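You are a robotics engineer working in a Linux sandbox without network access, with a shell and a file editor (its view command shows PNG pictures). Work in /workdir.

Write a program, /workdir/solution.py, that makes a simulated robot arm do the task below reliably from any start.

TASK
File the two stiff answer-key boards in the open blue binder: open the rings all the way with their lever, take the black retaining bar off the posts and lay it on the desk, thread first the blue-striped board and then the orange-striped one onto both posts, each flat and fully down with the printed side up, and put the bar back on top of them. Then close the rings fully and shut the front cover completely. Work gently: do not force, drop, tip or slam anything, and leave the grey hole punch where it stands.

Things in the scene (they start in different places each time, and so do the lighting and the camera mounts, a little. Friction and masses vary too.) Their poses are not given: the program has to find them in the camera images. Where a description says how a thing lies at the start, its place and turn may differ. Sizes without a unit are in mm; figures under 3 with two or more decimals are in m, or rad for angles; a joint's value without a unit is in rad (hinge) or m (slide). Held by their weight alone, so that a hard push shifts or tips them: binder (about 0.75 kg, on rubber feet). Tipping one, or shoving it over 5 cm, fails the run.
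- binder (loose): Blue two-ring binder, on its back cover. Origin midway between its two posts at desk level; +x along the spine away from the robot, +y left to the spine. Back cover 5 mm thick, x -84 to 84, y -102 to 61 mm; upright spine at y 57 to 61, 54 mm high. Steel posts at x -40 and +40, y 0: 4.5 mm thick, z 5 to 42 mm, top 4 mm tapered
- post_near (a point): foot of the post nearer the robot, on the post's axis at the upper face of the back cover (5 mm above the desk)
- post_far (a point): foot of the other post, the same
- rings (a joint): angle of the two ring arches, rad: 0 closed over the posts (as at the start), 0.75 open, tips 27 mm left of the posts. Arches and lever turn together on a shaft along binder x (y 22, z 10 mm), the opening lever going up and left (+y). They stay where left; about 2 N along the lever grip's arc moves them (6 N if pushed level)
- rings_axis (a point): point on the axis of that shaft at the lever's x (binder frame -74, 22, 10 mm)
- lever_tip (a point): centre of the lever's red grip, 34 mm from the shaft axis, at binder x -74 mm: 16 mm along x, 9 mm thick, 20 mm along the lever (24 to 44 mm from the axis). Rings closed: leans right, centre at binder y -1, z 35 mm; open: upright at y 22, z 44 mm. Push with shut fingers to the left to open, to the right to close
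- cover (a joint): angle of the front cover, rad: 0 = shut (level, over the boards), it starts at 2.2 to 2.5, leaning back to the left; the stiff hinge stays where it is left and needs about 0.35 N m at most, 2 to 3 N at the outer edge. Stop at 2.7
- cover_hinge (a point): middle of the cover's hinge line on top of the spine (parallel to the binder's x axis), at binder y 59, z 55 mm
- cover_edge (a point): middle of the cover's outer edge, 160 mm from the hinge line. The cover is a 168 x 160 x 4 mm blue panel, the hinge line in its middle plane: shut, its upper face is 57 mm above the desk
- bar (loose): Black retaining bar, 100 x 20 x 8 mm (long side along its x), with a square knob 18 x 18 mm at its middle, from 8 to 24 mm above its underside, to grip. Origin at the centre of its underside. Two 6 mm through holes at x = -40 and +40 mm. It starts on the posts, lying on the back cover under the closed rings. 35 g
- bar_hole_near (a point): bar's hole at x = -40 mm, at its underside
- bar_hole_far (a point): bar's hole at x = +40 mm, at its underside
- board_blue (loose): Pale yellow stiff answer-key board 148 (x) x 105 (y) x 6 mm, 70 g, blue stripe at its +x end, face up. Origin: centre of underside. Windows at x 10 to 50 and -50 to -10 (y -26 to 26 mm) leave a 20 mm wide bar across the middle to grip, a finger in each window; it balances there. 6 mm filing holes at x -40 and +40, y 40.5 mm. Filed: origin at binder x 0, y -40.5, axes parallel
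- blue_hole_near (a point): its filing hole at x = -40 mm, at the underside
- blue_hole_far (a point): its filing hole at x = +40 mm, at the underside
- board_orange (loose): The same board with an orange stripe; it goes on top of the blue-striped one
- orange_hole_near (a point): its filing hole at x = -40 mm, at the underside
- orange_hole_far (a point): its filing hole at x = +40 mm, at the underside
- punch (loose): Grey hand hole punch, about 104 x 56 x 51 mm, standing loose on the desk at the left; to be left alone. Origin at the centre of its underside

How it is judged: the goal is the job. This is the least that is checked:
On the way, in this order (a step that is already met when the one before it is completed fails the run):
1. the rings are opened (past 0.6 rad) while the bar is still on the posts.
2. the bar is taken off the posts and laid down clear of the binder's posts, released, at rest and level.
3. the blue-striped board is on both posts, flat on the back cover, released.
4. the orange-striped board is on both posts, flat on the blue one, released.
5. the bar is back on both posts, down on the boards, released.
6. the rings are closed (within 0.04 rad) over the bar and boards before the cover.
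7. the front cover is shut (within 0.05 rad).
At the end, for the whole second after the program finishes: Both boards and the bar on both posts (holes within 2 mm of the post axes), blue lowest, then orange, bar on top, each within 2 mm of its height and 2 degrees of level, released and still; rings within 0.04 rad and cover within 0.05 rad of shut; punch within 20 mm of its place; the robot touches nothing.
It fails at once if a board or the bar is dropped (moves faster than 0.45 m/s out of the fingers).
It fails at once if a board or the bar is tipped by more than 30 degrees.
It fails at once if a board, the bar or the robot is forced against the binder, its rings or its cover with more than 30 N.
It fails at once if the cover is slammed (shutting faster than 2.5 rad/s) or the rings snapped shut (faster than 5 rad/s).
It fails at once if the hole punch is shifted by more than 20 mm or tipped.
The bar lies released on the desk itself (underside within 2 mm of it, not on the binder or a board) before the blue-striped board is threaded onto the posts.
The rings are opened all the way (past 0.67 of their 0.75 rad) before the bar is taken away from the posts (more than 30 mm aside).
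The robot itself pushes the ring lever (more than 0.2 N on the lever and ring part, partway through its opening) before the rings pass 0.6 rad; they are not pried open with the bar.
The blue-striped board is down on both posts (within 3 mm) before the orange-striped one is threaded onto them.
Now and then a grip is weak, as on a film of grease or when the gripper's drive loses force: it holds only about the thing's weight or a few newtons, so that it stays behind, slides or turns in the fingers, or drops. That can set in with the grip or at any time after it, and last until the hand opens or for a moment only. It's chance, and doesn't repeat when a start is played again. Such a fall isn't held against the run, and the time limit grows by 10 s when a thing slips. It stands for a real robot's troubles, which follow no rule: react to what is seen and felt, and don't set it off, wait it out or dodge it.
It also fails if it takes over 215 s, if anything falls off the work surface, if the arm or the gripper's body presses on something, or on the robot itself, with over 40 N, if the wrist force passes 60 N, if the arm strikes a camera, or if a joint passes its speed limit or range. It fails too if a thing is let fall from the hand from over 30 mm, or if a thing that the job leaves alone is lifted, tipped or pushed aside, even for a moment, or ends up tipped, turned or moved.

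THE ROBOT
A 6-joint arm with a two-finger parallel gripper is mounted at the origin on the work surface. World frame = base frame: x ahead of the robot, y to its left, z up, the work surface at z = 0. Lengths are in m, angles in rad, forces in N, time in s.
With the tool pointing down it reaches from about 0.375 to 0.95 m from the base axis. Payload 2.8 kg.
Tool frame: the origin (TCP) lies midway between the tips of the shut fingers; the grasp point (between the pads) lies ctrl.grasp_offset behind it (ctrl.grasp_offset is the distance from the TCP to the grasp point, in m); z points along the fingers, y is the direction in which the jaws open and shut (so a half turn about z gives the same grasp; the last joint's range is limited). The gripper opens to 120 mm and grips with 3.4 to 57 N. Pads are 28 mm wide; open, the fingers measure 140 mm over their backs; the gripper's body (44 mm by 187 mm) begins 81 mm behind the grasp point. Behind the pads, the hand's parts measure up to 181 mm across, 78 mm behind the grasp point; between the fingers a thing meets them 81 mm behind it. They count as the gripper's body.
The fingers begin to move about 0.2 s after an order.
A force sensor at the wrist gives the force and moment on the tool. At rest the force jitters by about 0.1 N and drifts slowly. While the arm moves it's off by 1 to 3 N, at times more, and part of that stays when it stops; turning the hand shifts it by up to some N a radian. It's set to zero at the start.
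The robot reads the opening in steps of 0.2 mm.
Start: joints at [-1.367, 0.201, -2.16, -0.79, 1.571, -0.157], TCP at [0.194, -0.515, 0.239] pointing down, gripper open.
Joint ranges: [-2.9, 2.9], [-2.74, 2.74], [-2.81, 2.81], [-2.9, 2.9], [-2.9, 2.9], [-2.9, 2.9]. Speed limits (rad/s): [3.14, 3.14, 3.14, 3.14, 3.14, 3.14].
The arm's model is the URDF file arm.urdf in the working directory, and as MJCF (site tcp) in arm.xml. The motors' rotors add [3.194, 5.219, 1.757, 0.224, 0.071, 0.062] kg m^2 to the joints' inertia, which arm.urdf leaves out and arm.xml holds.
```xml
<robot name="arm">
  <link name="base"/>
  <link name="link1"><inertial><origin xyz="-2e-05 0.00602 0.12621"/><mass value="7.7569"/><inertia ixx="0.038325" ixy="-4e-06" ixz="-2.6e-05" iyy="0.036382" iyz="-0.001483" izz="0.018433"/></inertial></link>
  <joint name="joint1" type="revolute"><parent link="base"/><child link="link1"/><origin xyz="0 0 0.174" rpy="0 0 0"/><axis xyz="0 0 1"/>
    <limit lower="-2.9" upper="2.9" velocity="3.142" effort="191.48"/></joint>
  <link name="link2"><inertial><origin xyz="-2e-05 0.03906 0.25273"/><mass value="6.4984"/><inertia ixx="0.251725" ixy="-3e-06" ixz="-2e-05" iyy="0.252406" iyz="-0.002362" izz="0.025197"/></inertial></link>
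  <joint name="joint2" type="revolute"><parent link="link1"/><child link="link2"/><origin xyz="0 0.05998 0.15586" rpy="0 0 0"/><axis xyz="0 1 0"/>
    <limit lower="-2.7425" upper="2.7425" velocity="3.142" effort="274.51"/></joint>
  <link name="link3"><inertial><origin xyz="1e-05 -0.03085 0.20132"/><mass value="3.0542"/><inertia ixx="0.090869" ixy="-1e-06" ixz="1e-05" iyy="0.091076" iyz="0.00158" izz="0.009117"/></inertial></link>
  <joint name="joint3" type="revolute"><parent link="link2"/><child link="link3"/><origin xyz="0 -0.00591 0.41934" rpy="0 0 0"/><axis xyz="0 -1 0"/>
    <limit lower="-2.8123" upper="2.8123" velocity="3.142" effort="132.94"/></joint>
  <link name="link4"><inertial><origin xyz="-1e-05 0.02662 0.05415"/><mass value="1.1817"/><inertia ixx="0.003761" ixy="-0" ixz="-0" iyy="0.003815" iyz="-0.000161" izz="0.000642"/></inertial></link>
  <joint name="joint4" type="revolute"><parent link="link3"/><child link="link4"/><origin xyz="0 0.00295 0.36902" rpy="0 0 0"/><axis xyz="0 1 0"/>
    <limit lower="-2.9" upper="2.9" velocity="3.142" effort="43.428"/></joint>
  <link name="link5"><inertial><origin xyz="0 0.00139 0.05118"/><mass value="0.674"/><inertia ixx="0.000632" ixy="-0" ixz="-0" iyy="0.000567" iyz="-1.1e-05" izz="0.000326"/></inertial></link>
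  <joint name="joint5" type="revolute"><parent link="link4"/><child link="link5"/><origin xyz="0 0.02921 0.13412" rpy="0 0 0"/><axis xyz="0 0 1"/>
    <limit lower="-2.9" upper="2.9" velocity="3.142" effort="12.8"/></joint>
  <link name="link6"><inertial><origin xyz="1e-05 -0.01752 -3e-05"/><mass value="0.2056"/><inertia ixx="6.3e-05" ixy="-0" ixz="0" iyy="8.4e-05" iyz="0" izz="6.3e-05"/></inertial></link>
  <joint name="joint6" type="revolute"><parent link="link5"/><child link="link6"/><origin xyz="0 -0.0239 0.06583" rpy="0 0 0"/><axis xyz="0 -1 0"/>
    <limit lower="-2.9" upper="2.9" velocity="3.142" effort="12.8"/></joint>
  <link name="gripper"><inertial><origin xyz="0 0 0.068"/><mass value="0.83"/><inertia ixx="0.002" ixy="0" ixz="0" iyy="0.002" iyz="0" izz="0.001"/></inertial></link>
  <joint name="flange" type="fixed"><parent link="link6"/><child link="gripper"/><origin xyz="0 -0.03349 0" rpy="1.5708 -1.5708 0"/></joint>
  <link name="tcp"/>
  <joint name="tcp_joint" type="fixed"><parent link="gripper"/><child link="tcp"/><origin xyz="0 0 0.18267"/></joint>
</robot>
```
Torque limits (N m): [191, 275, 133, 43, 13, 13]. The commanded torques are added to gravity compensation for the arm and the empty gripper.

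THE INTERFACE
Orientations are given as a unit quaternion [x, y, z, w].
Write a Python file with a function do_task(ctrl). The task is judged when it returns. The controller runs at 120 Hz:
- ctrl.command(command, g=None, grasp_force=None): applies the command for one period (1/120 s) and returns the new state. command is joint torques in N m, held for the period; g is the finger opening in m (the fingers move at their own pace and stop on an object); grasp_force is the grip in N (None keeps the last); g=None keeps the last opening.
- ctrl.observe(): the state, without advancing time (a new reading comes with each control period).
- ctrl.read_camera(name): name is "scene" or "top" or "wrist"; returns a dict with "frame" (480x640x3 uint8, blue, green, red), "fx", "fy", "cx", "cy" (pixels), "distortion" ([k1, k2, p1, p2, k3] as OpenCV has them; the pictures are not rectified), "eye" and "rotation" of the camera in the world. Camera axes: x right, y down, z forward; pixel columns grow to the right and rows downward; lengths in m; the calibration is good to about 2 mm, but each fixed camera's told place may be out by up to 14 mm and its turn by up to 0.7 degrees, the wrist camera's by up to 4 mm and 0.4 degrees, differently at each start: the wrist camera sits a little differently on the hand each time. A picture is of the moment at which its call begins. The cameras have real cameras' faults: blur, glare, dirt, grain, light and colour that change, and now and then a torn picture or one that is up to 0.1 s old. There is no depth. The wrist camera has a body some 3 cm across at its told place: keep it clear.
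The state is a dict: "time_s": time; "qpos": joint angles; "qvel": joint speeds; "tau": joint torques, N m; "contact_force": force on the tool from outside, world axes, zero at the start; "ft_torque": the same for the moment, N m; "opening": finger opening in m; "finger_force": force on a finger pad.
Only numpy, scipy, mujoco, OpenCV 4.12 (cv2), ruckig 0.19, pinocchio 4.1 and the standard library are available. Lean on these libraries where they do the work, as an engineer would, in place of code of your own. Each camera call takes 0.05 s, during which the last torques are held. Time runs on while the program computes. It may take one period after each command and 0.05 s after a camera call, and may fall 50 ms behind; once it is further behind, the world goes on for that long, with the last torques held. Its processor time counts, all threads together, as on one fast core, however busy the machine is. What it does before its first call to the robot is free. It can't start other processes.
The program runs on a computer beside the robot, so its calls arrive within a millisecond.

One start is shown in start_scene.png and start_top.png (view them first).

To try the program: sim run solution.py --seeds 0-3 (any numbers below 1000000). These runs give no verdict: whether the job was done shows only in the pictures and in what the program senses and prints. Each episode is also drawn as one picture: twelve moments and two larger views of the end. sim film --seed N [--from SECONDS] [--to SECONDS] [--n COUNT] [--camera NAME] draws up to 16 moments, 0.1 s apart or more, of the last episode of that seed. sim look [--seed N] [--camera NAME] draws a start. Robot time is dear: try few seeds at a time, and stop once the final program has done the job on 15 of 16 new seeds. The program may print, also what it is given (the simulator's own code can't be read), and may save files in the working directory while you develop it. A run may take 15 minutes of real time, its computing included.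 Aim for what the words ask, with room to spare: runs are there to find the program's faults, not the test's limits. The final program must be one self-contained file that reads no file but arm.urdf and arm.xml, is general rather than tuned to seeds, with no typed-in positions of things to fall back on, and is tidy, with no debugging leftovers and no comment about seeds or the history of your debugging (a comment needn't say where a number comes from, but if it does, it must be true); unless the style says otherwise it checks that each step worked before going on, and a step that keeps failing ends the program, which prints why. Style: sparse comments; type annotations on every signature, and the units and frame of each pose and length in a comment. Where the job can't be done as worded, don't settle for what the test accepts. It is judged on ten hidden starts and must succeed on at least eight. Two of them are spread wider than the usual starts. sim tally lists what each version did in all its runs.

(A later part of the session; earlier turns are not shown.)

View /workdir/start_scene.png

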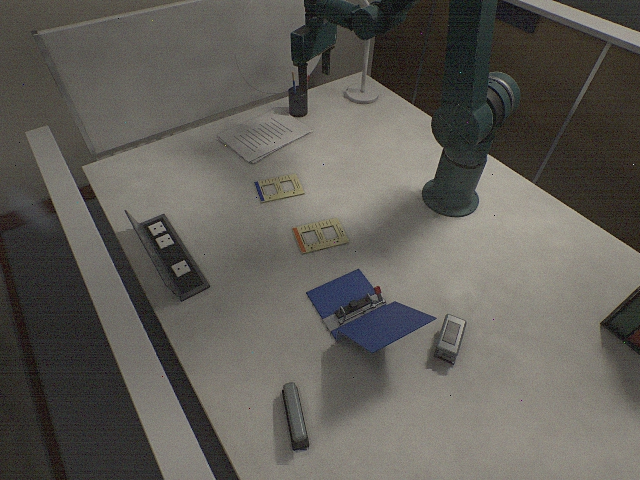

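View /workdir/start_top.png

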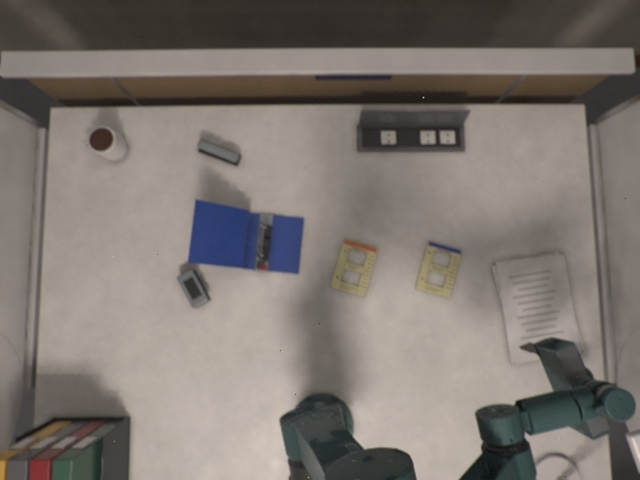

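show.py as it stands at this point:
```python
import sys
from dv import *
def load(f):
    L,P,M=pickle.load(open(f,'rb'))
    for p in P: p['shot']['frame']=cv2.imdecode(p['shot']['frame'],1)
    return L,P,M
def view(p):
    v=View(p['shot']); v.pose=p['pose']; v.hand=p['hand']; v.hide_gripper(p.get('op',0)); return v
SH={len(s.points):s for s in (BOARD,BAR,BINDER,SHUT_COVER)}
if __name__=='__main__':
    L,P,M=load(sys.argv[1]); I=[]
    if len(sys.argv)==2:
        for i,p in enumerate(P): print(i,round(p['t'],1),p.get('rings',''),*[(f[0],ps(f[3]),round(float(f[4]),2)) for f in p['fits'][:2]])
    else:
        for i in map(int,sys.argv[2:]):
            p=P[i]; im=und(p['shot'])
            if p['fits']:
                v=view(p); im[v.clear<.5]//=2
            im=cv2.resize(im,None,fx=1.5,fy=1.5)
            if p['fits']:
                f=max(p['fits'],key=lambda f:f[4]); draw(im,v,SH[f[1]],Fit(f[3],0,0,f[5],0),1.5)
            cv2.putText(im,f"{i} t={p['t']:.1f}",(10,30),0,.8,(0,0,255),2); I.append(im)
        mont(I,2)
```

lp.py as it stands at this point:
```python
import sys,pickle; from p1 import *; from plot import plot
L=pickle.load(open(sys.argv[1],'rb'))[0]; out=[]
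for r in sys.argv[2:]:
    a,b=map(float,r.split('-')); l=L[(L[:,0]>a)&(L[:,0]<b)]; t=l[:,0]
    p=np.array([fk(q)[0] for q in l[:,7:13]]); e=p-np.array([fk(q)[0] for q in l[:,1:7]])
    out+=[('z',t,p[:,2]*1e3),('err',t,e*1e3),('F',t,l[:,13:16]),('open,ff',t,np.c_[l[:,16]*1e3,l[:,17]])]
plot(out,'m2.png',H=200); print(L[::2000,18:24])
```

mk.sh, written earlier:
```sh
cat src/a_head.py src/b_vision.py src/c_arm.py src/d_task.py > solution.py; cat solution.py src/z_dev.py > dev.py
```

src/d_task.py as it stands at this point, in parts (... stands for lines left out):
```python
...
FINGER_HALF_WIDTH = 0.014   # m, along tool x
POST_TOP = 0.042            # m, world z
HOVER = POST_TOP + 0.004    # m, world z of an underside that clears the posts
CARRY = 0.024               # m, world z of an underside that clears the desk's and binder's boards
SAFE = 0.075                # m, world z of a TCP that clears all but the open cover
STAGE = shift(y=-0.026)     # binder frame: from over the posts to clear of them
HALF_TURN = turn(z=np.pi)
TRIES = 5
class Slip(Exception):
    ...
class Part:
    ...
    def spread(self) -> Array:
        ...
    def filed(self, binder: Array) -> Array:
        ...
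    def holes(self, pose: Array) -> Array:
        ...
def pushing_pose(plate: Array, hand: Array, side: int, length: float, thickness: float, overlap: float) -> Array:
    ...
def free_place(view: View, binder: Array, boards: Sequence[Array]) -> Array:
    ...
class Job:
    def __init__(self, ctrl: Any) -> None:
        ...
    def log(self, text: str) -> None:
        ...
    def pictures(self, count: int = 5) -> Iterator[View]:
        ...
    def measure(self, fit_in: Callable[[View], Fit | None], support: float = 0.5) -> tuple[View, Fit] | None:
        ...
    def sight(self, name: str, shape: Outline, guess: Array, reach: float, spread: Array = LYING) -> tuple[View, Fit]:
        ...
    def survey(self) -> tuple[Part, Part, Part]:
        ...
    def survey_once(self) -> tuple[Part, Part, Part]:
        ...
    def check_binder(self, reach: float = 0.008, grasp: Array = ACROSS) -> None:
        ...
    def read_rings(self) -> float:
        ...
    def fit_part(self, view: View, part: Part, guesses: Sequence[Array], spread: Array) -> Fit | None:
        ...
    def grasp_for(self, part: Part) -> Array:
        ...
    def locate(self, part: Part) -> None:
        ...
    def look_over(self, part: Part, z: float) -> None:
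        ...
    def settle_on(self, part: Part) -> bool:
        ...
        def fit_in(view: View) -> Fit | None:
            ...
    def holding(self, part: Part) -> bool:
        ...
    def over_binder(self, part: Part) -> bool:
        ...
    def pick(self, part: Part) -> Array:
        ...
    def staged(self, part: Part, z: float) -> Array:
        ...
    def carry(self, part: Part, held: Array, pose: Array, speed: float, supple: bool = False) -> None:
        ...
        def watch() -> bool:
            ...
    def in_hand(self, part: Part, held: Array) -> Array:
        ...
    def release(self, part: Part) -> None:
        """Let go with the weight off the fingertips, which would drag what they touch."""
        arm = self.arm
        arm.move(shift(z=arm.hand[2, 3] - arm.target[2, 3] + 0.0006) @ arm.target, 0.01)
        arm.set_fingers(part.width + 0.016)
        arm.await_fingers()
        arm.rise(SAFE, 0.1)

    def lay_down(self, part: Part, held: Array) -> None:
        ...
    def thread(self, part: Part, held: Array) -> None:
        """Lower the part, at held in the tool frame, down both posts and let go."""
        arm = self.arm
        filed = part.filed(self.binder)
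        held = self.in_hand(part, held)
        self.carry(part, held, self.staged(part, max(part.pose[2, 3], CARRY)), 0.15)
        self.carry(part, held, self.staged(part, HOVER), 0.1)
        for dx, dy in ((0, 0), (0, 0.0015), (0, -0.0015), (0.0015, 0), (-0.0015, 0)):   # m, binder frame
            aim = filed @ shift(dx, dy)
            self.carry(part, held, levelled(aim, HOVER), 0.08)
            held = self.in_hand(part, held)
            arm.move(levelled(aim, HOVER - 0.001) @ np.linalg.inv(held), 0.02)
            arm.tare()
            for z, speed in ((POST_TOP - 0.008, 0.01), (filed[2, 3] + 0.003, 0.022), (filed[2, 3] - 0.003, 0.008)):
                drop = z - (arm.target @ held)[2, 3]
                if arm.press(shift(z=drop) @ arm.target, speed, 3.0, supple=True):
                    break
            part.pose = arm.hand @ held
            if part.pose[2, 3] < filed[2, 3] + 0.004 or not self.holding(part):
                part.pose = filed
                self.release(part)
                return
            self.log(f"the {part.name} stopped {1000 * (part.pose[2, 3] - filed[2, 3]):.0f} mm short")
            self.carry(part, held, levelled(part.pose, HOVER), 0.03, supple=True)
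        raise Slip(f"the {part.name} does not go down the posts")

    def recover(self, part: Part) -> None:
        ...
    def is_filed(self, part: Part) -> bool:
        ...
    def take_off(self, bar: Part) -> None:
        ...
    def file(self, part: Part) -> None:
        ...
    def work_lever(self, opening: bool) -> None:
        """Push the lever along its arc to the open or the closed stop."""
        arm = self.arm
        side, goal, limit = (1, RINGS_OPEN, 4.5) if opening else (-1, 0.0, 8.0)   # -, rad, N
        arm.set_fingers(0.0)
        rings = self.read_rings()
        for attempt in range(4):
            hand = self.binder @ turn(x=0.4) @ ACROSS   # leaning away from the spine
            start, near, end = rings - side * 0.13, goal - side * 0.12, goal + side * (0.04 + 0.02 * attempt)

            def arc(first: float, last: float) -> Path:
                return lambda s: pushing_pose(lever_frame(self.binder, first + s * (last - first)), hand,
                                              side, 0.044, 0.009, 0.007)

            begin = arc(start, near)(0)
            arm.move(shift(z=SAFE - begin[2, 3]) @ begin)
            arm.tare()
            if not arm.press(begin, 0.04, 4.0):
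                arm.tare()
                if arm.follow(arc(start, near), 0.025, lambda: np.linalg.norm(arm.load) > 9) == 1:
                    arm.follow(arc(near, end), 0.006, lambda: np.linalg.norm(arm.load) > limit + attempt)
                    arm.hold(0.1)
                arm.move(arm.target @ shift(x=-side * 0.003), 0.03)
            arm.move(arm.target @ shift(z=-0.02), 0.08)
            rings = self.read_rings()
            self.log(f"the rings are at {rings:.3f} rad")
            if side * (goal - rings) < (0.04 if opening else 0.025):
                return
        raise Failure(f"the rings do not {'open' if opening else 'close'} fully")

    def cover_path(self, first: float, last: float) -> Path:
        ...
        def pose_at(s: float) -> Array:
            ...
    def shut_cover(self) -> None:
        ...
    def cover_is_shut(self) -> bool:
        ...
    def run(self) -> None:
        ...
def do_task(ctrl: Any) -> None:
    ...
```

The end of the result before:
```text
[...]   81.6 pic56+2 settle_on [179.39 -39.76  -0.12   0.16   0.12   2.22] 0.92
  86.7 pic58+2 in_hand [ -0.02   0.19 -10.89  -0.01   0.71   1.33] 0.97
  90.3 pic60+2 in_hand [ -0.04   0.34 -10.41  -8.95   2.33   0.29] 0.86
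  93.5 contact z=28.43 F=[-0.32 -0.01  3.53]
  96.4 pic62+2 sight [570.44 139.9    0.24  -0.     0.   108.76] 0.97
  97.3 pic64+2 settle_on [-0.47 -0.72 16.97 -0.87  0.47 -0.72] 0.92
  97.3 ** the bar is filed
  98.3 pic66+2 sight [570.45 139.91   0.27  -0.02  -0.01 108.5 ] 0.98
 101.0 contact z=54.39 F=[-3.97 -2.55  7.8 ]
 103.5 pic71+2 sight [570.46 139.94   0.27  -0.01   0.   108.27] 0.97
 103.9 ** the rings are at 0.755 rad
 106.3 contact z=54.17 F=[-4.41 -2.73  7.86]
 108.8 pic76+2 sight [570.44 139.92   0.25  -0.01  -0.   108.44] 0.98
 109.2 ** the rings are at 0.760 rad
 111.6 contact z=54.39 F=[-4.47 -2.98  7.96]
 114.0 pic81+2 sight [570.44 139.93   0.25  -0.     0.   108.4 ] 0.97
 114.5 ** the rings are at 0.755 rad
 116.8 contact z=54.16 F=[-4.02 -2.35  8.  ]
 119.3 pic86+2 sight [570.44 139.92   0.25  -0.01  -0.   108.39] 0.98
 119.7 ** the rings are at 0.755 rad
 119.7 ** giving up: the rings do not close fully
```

```bash
cd /workdir; cat > v4.py <<'E'
from show import *
import sys
L,P,M=load(sys.argv[1])
def chan(p,mode):
    c=p['shot'];K=np.array([[c["fx"], 0, c["cx"]], [0, c["fy"], c["cy"]], [0, 0, 1]])
    f=cv2.GaussianBlur(cv2.medianBlur(c['frame'],3).astype(np.float32),(0,0),.8); f=cv2.undistort(f,K,np.array(c['distortion']))
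    b,g,r=cv2.split(f)
    if mode=='lin': return ((r+g)/2-b)/170
    if mode=='gb': return (g-b)/170
    if mode=='loc': return ((r+g)/2-b)/(cv2.GaussianBlur(f.max(2),(0,0),5)+12)
    if mode=='max': return ((r+g)/2-b)/(f.max(2)+12)
    if mode=='gam': b,g,r=cv2.split((f/200)**2.2); return ((r+g)/2-b)/2.2/(cv2.GaussianBlur(g,(0,0),5)+.02)
    b,g,r=cv2.split(np.log(f+mode)); return ((r+g)/2-b)*(170+mode)/182
for mode in (12,'lin','loc','max','gam'):
    print(mode)
    for i in map(int,sys.argv[2:]):
        p=P[i];v=view(p); y=chan(p,mode); v.channels.update(yellow=y,blue=-y); f0=p['fits'][0]; sh=SH[f0[1]]
        held=v.hand[2,3]<.06
        f=refine(v,sh,f0[3],LYING if sh is BINDER else HELD if held else FREE)
        if sh is BINDER: B=f.pose; ref=np.eye(4)
        else: ref=v.hand@np.linalg.inv(turn(z=np.pi/2)@turn(x=np.pi)) if held else levelled(B,0)
        print('  ',i,ps(np.linalg.inv(ref)@f.pose),round(f.support,2),misfit(v,f.pose,f.points,f.pixels,f.normals).std().round(2))
E
python3 v4.py d/r_3917_194.pkl 30 32 34 36 38 40 46 48 52; python3 lp.py d/r_3917_194.pkl 51-59 72-79
```

View /workdir/m2.png

```text
12
   30 [570.46 139.93   0.23   0.03   0.01 108.02] 0.97 0.15
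   32 [ -39.5  -233.51   -0.1     9.47   -1.53   23.52] 1.0 0.44
   34 [-0.08  0.13 -0.92 -5.16 -2.95  0.27] 0.97 0.38
   36 [-0.02 -0.18 -1.34 -5.87  0.35  1.59] 0.99 0.49
   38 [570.46 139.97   0.24   0.01   0.03 107.98] 0.97 0.18
   40 [ -0.39 -40.03   5.9    5.36  -2.44  -0.62] 1.0 0.35
   46 [-0.16  0.16 -0.95  4.07 -9.    1.16] 0.99 0.37
   48 [ 0.21 -0.79 -1.43 -4.52  4.46  0.74] 0.71 0.36
   52 [ -0.61 -39.94  12.33   6.   -10.75   2.88] 0.89 0.36
lin
   30 [570.42 139.9    0.36   0.01   0.01 108.23] 0.96 0.14
   32 [ -39.59 -233.55   -0.31    9.14   -1.18   23.04] 0.94 0.51
   34 [-0.12  0.15 -1.01 -9.25 -1.82  0.62] 0.96 0.4
   36 [ 0.09 -0.47 -1.53 -4.26  6.93  0.12] 0.8 0.32
   38 [570.43 139.93   0.41  -0.01   0.02 108.18] 0.96 0.15
   40 [ -0.42 -40.09   5.59   3.5   -0.15  -1.01] 0.96 0.36
   46 [-0.18  0.18 -1.    0.92 -8.41  1.31] 0.98 0.35
   48 [ 0.28 -0.79 -1.62 -3.   10.17  0.05] 0.68 0.3
   52 [ -0.63 -40.09  11.78   4.1   -7.39   1.23] 0.9 0.36
loc
   30 [570.42 139.9    0.35   0.01   0.01 108.24] 0.97 0.13
   32 [ -39.6  -233.54   -0.31    8.75   -1.28   23.08] 0.97 0.5
   34 [-0.09  0.16 -1.   -9.04 -1.09  0.47] 0.97 0.38
   36 [ 0.07 -0.39 -1.49 -5.15  5.81  0.66] 0.87 0.44
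   38 [570.44 139.93   0.38  -0.01   0.03 108.17] 0.97 0.15
   40 [ -0.41 -40.07   5.61   3.14  -0.69  -0.98] 1.0 0.37
   46 [-0.18  0.18 -0.97  2.05 -8.55  1.32] 0.99 0.32
   48 [ 0.16 -0.77 -1.43 -4.23  4.08  0.34] 0.71 0.33
   52 [ -0.63 -40.04  11.88   4.08  -8.06   1.38] 0.9 0.34
max
   30 [570.49 139.9    0.42   0.05   0.03 108.18] 0.97 0.12
   32 [ -39.58 -233.44   -0.01    7.98   -1.86   23.66] 0.99 0.44
   34 [-0.06  0.16 -0.87 -4.93 -2.67  0.34] 0.98 0.37
   36 [-0.06 -0.09 -1.2  -6.8  -1.65  1.84] 0.98 0.47
   38 [570.49 139.92   0.42   0.02   0.04 108.16] 0.97 0.15
   40 [ -0.4  -39.96   5.9    5.38  -1.59  -0.92] 1.0 0.33
   46 [-0.16  0.18 -0.89  4.41 -9.03  1.26] 0.99 0.35
   48 [ 0.19 -0.77 -1.36 -4.34  3.88  0.86] 0.72 0.39
   52 [ -0.63 -39.86  12.28   6.28 -10.3    2.52] 0.89 0.33
gam
   30 [570.32 139.88   0.23  -0.04  -0.02 108.61] 0.99 0.24
   32 [ -39.67 -233.59   -0.59    7.25    0.57   22.18] 0.88 0.48
   34 [ -0.17   0.14  -1.12 -10.66  -0.48   0.38] 0.95 0.43
   36 [ 0.1  -0.52 -1.7  -4.02 10.2  -0.35] 0.8 0.35
   38 [570.35 139.94   0.37  -0.07  -0.01 108.3 ] 0.98 0.26
   40 [ -0.4  -40.24   5.12   2.54   2.16  -1.02] 0.99 0.58
   46 [-0.23  0.17 -1.06 -0.56 -7.73  1.23] 0.99 0.34
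   48 [ 0.07 -0.77 -1.49 -3.96  3.75  0.1 ] 0.72 0.41
   52 [ -0.55 -40.18  11.43   5.28  -3.84   0.94] 0.9 0.39
[[10.     17.4     8.      3.      1.      0.78  ]
 [10.0679 17.4807  7.661   2.9134  0.9417  0.7858]
 [10.0178 17.7231  7.7932  2.9779  0.9232  0.7817]
 [10.0375 17.856   7.8379  2.82    0.9232  0.7836]
 [10.0552 17.9346  7.521   3.086   0.9232  0.7846]
 [ 9.9939 17.9887  7.7272  2.9049  0.9232  0.7811]
 [ 9.9887 17.4491  7.6324  2.9106  0.9194  0.78  ]]
```

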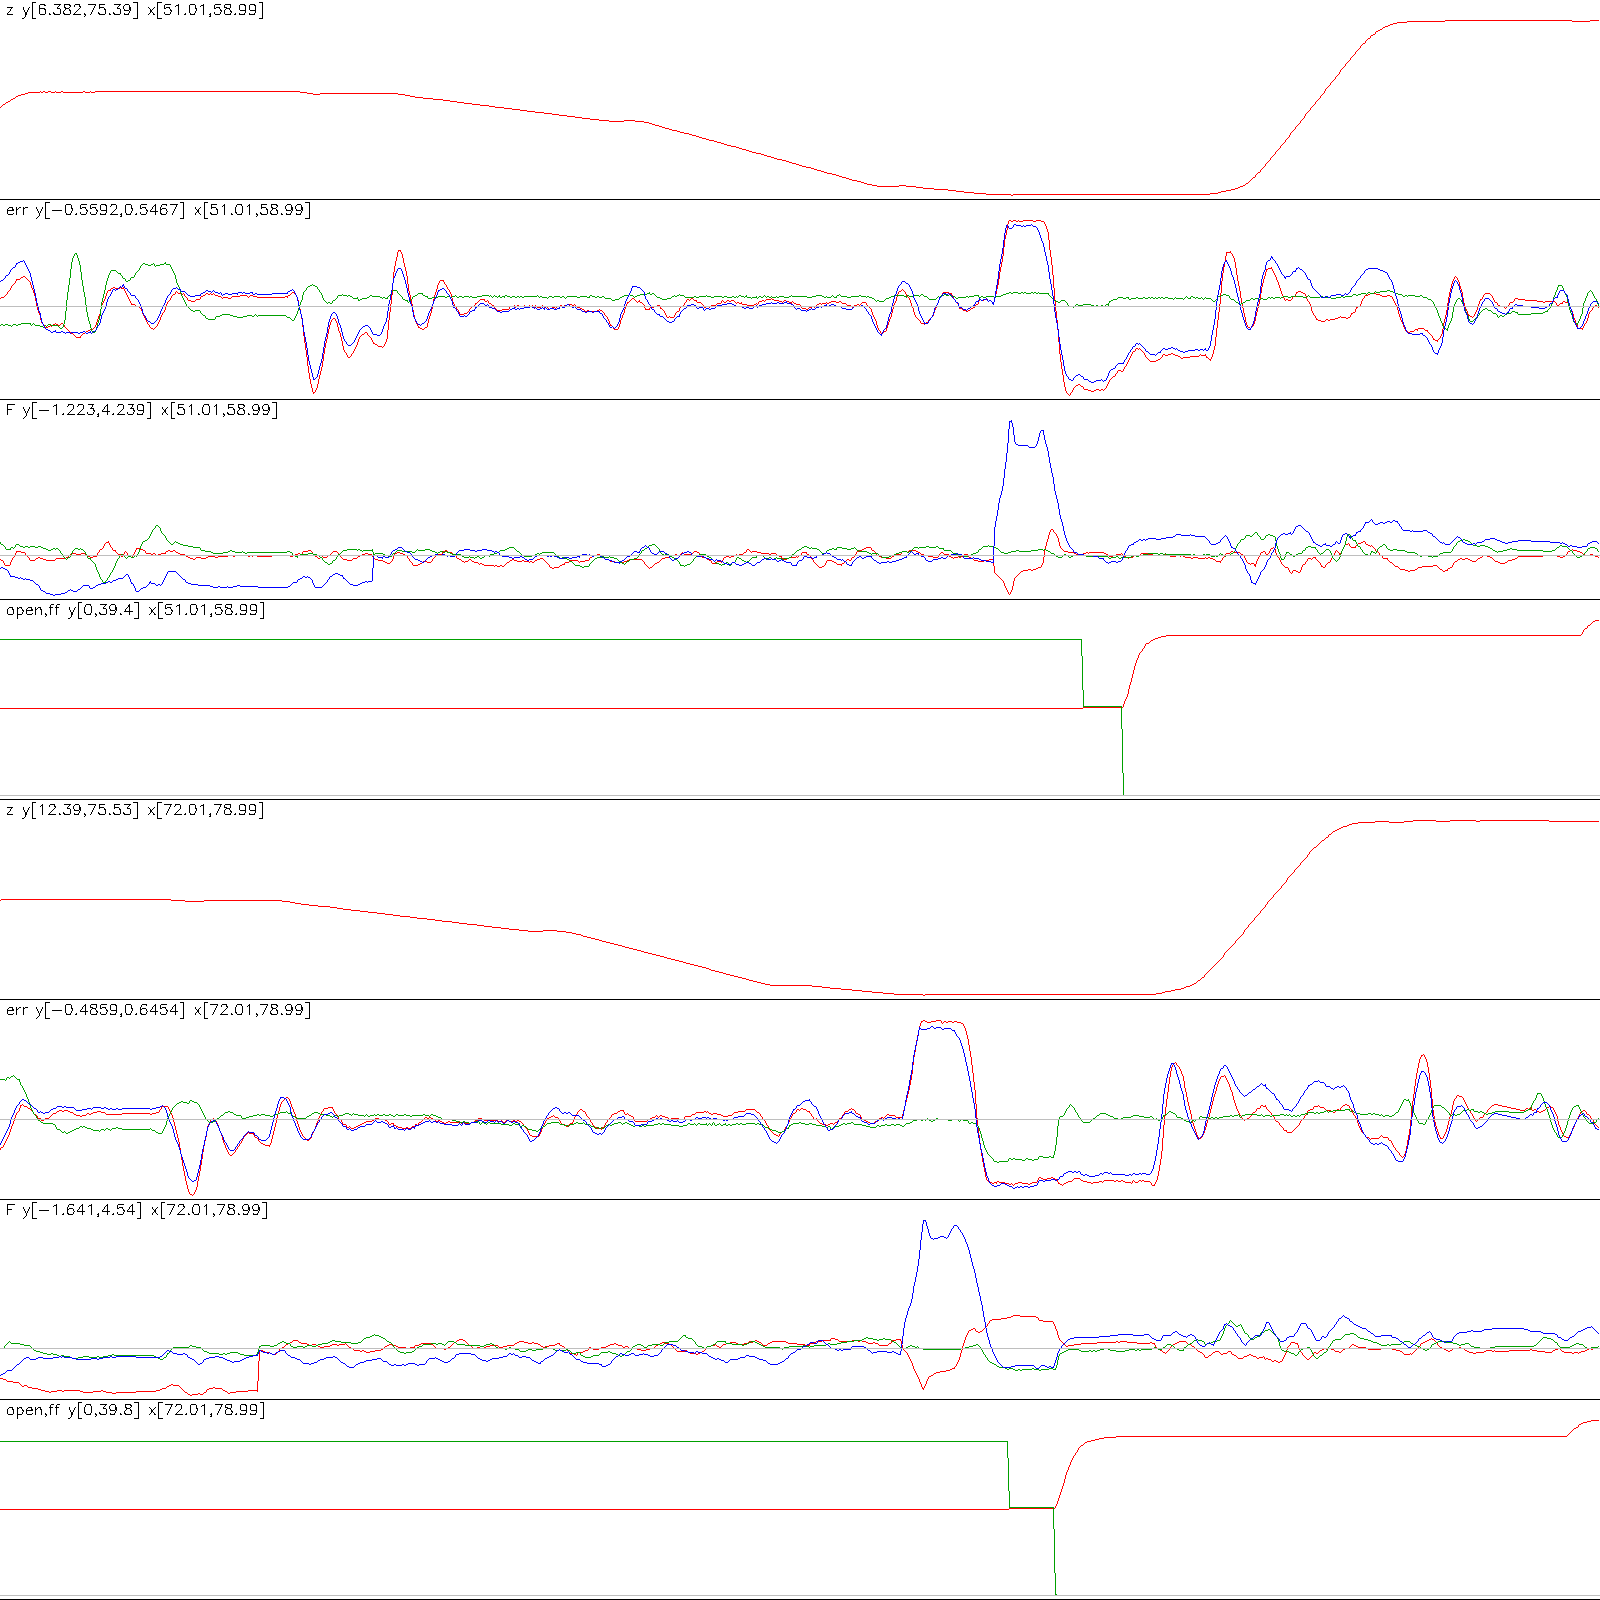

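```bash
cd /workdir; python3 - <<'E'
def rep(s,a,b):
    assert a in s,a
    return s.replace(a,b)
s=open('src/d_task.py').read()
s=rep(s,'+ 0.0006) @','+ 0.0009) @')
s=rep(s,'''            held = self.in_hand(part, held)
            arm.move(levelled(aim, HOVER - 0.001) @ np.linalg.inv(held), 0.02)
''','''            seen = self.in_hand(part, held)
            if np.abs(part.holes(seen) - part.holes(held)).max() > 0.0012:   # less is the busy background's doing
                held = seen
                self.carry(part, held, levelled(aim, HOVER), 0.02)
''')
s=rep(s,'''        side, goal, limit = (1, RINGS_OPEN, 4.5) if opening else (-1, 0.0, 8.0)   # -, rad, N
''','''        side, goal, limit = (1, RINGS_OPEN, 4.5) if opening else (-1, 0.0, 7.0)   # -, rad, N
        lean = 0.4 if opening else 0.58   # rad, of the hand away from the spine
''')
s=rep(s,'turn(x=0.4) @ ACROSS   # leaning away from the spine','turn(x=lean) @ ACROSS')
s=rep(s,'rings - side * 0.13,','rings - side * 0.08,')
open('src/d_task.py','w').write(s)
E
sh mk.sh; rm d/r_*; sim run dev.py --seeds 2; cat d/r_*.txt;  python3 lp.py d/r_*.pkl 17-26 96-130
```

View /workdir/m2.png

View /workdir/pics/film_5_2.png

```text
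seed 2: ran (41.38 s, 0.52 s of it while the program computed)
  peaks (forces smoothed over 0.04 s; joint_speed as a share of its limit): {'wrist_N': 11.38, 'joint_speed': 0.56}
  printed:
      22.1 s  the rings are at 0.010 rad
      27.9 s  the rings are at 0.010 rad
      33.8 s  the rings are at 0.010 rad
      39.6 s  the rings are at 0.010 rad
      39.6 s  giving up: the rings do not open fully
    tag 4102_325
seed 2 drawn, picture: /workdir/pics/film_5_2.png
1 run
   3.0 pic2+2 sight [ 444.36 -329.14   -0.49   -2.13    1.01 -123.11] 0.85
   4.5 pic4+2 sight [ 444.65 -329.03   -0.96   -1.98    2.83 -123.35] 0.93
   6.5 pic6+2 sight [ 441.47 -331.71   -0.68   -0.63   -0.74 -123.06] 0.88
   8.5 pic8+2 sight [ 443.27 -335.33   -0.63   -3.18   -3.22 -122.38] 1.00
   9.9 pic10+2 sight [ 443.52 -335.4    -0.3    -1.73   -1.71 -122.92] 0.95
  12.1 pic12+2 sight [527.27 -78.1   -0.33  -2.71  -5.21 208.45] 1.00
  13.8 pic14+2 sight [549.43 141.24  -0.23  -1.32  -3.11 -99.55] 0.99
mount [ 0.83 -2.84 -1.08  0.75 -3.48 -0.59]
  15.1 pic16+2 sight [549.64 144.35   0.23  -0.    -0.03 -99.64] 0.99
  15.9 pic18+2 sight [549.62 144.38   0.14   0.06   0.05 -99.59] 0.99
  19.0 contact z=34.27 F=[-4.71 -2.46  9.63]
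  21.7 pic23+2 sight [ 549.63  144.34    0.16    0.05   -0.03 -100.13] 0.99
  22.1 ** the rings are at 0.010 rad
  24.8 contact z=34.27 F=[-4.74 -2.88  9.3 ]
  27.5 pic28+2 sight [549.62 144.36   0.18   0.04  -0.03 -99.94] 0.99
  27.9 ** the rings are at 0.010 rad
  30.6 contact z=34.27 F=[-4.99 -2.83  9.83]
  33.3 pic33+2 sight [549.63 144.35   0.18   0.04  -0.02 -99.98] 0.99
  33.8 ** the rings are at 0.010 rad
  36.5 contact z=34.27 F=[-5.13 -2.87  9.65]
  39.2 pic38+2 sight [549.62 144.35   0.18   0.05  -0.03 -99.9 ] 0.99
  39.6 ** the rings are at 0.010 rad
  39.6 ** giving up: the rings do not open fully
Traceback (most recent call last):
  File "/workdir/lp.py", line 6, in <module>
    out+=[('z',t,p[:,2]*1e3),('err',t,e*1e3),('F',t,l[:,13:16]),('open,ff',t,np.c_[l[:,16]*1e3,l[:,17]])]
                 ~^^^^^
IndexError: too many indices for array: array is 1-dimensional, but 2 were indexed
```

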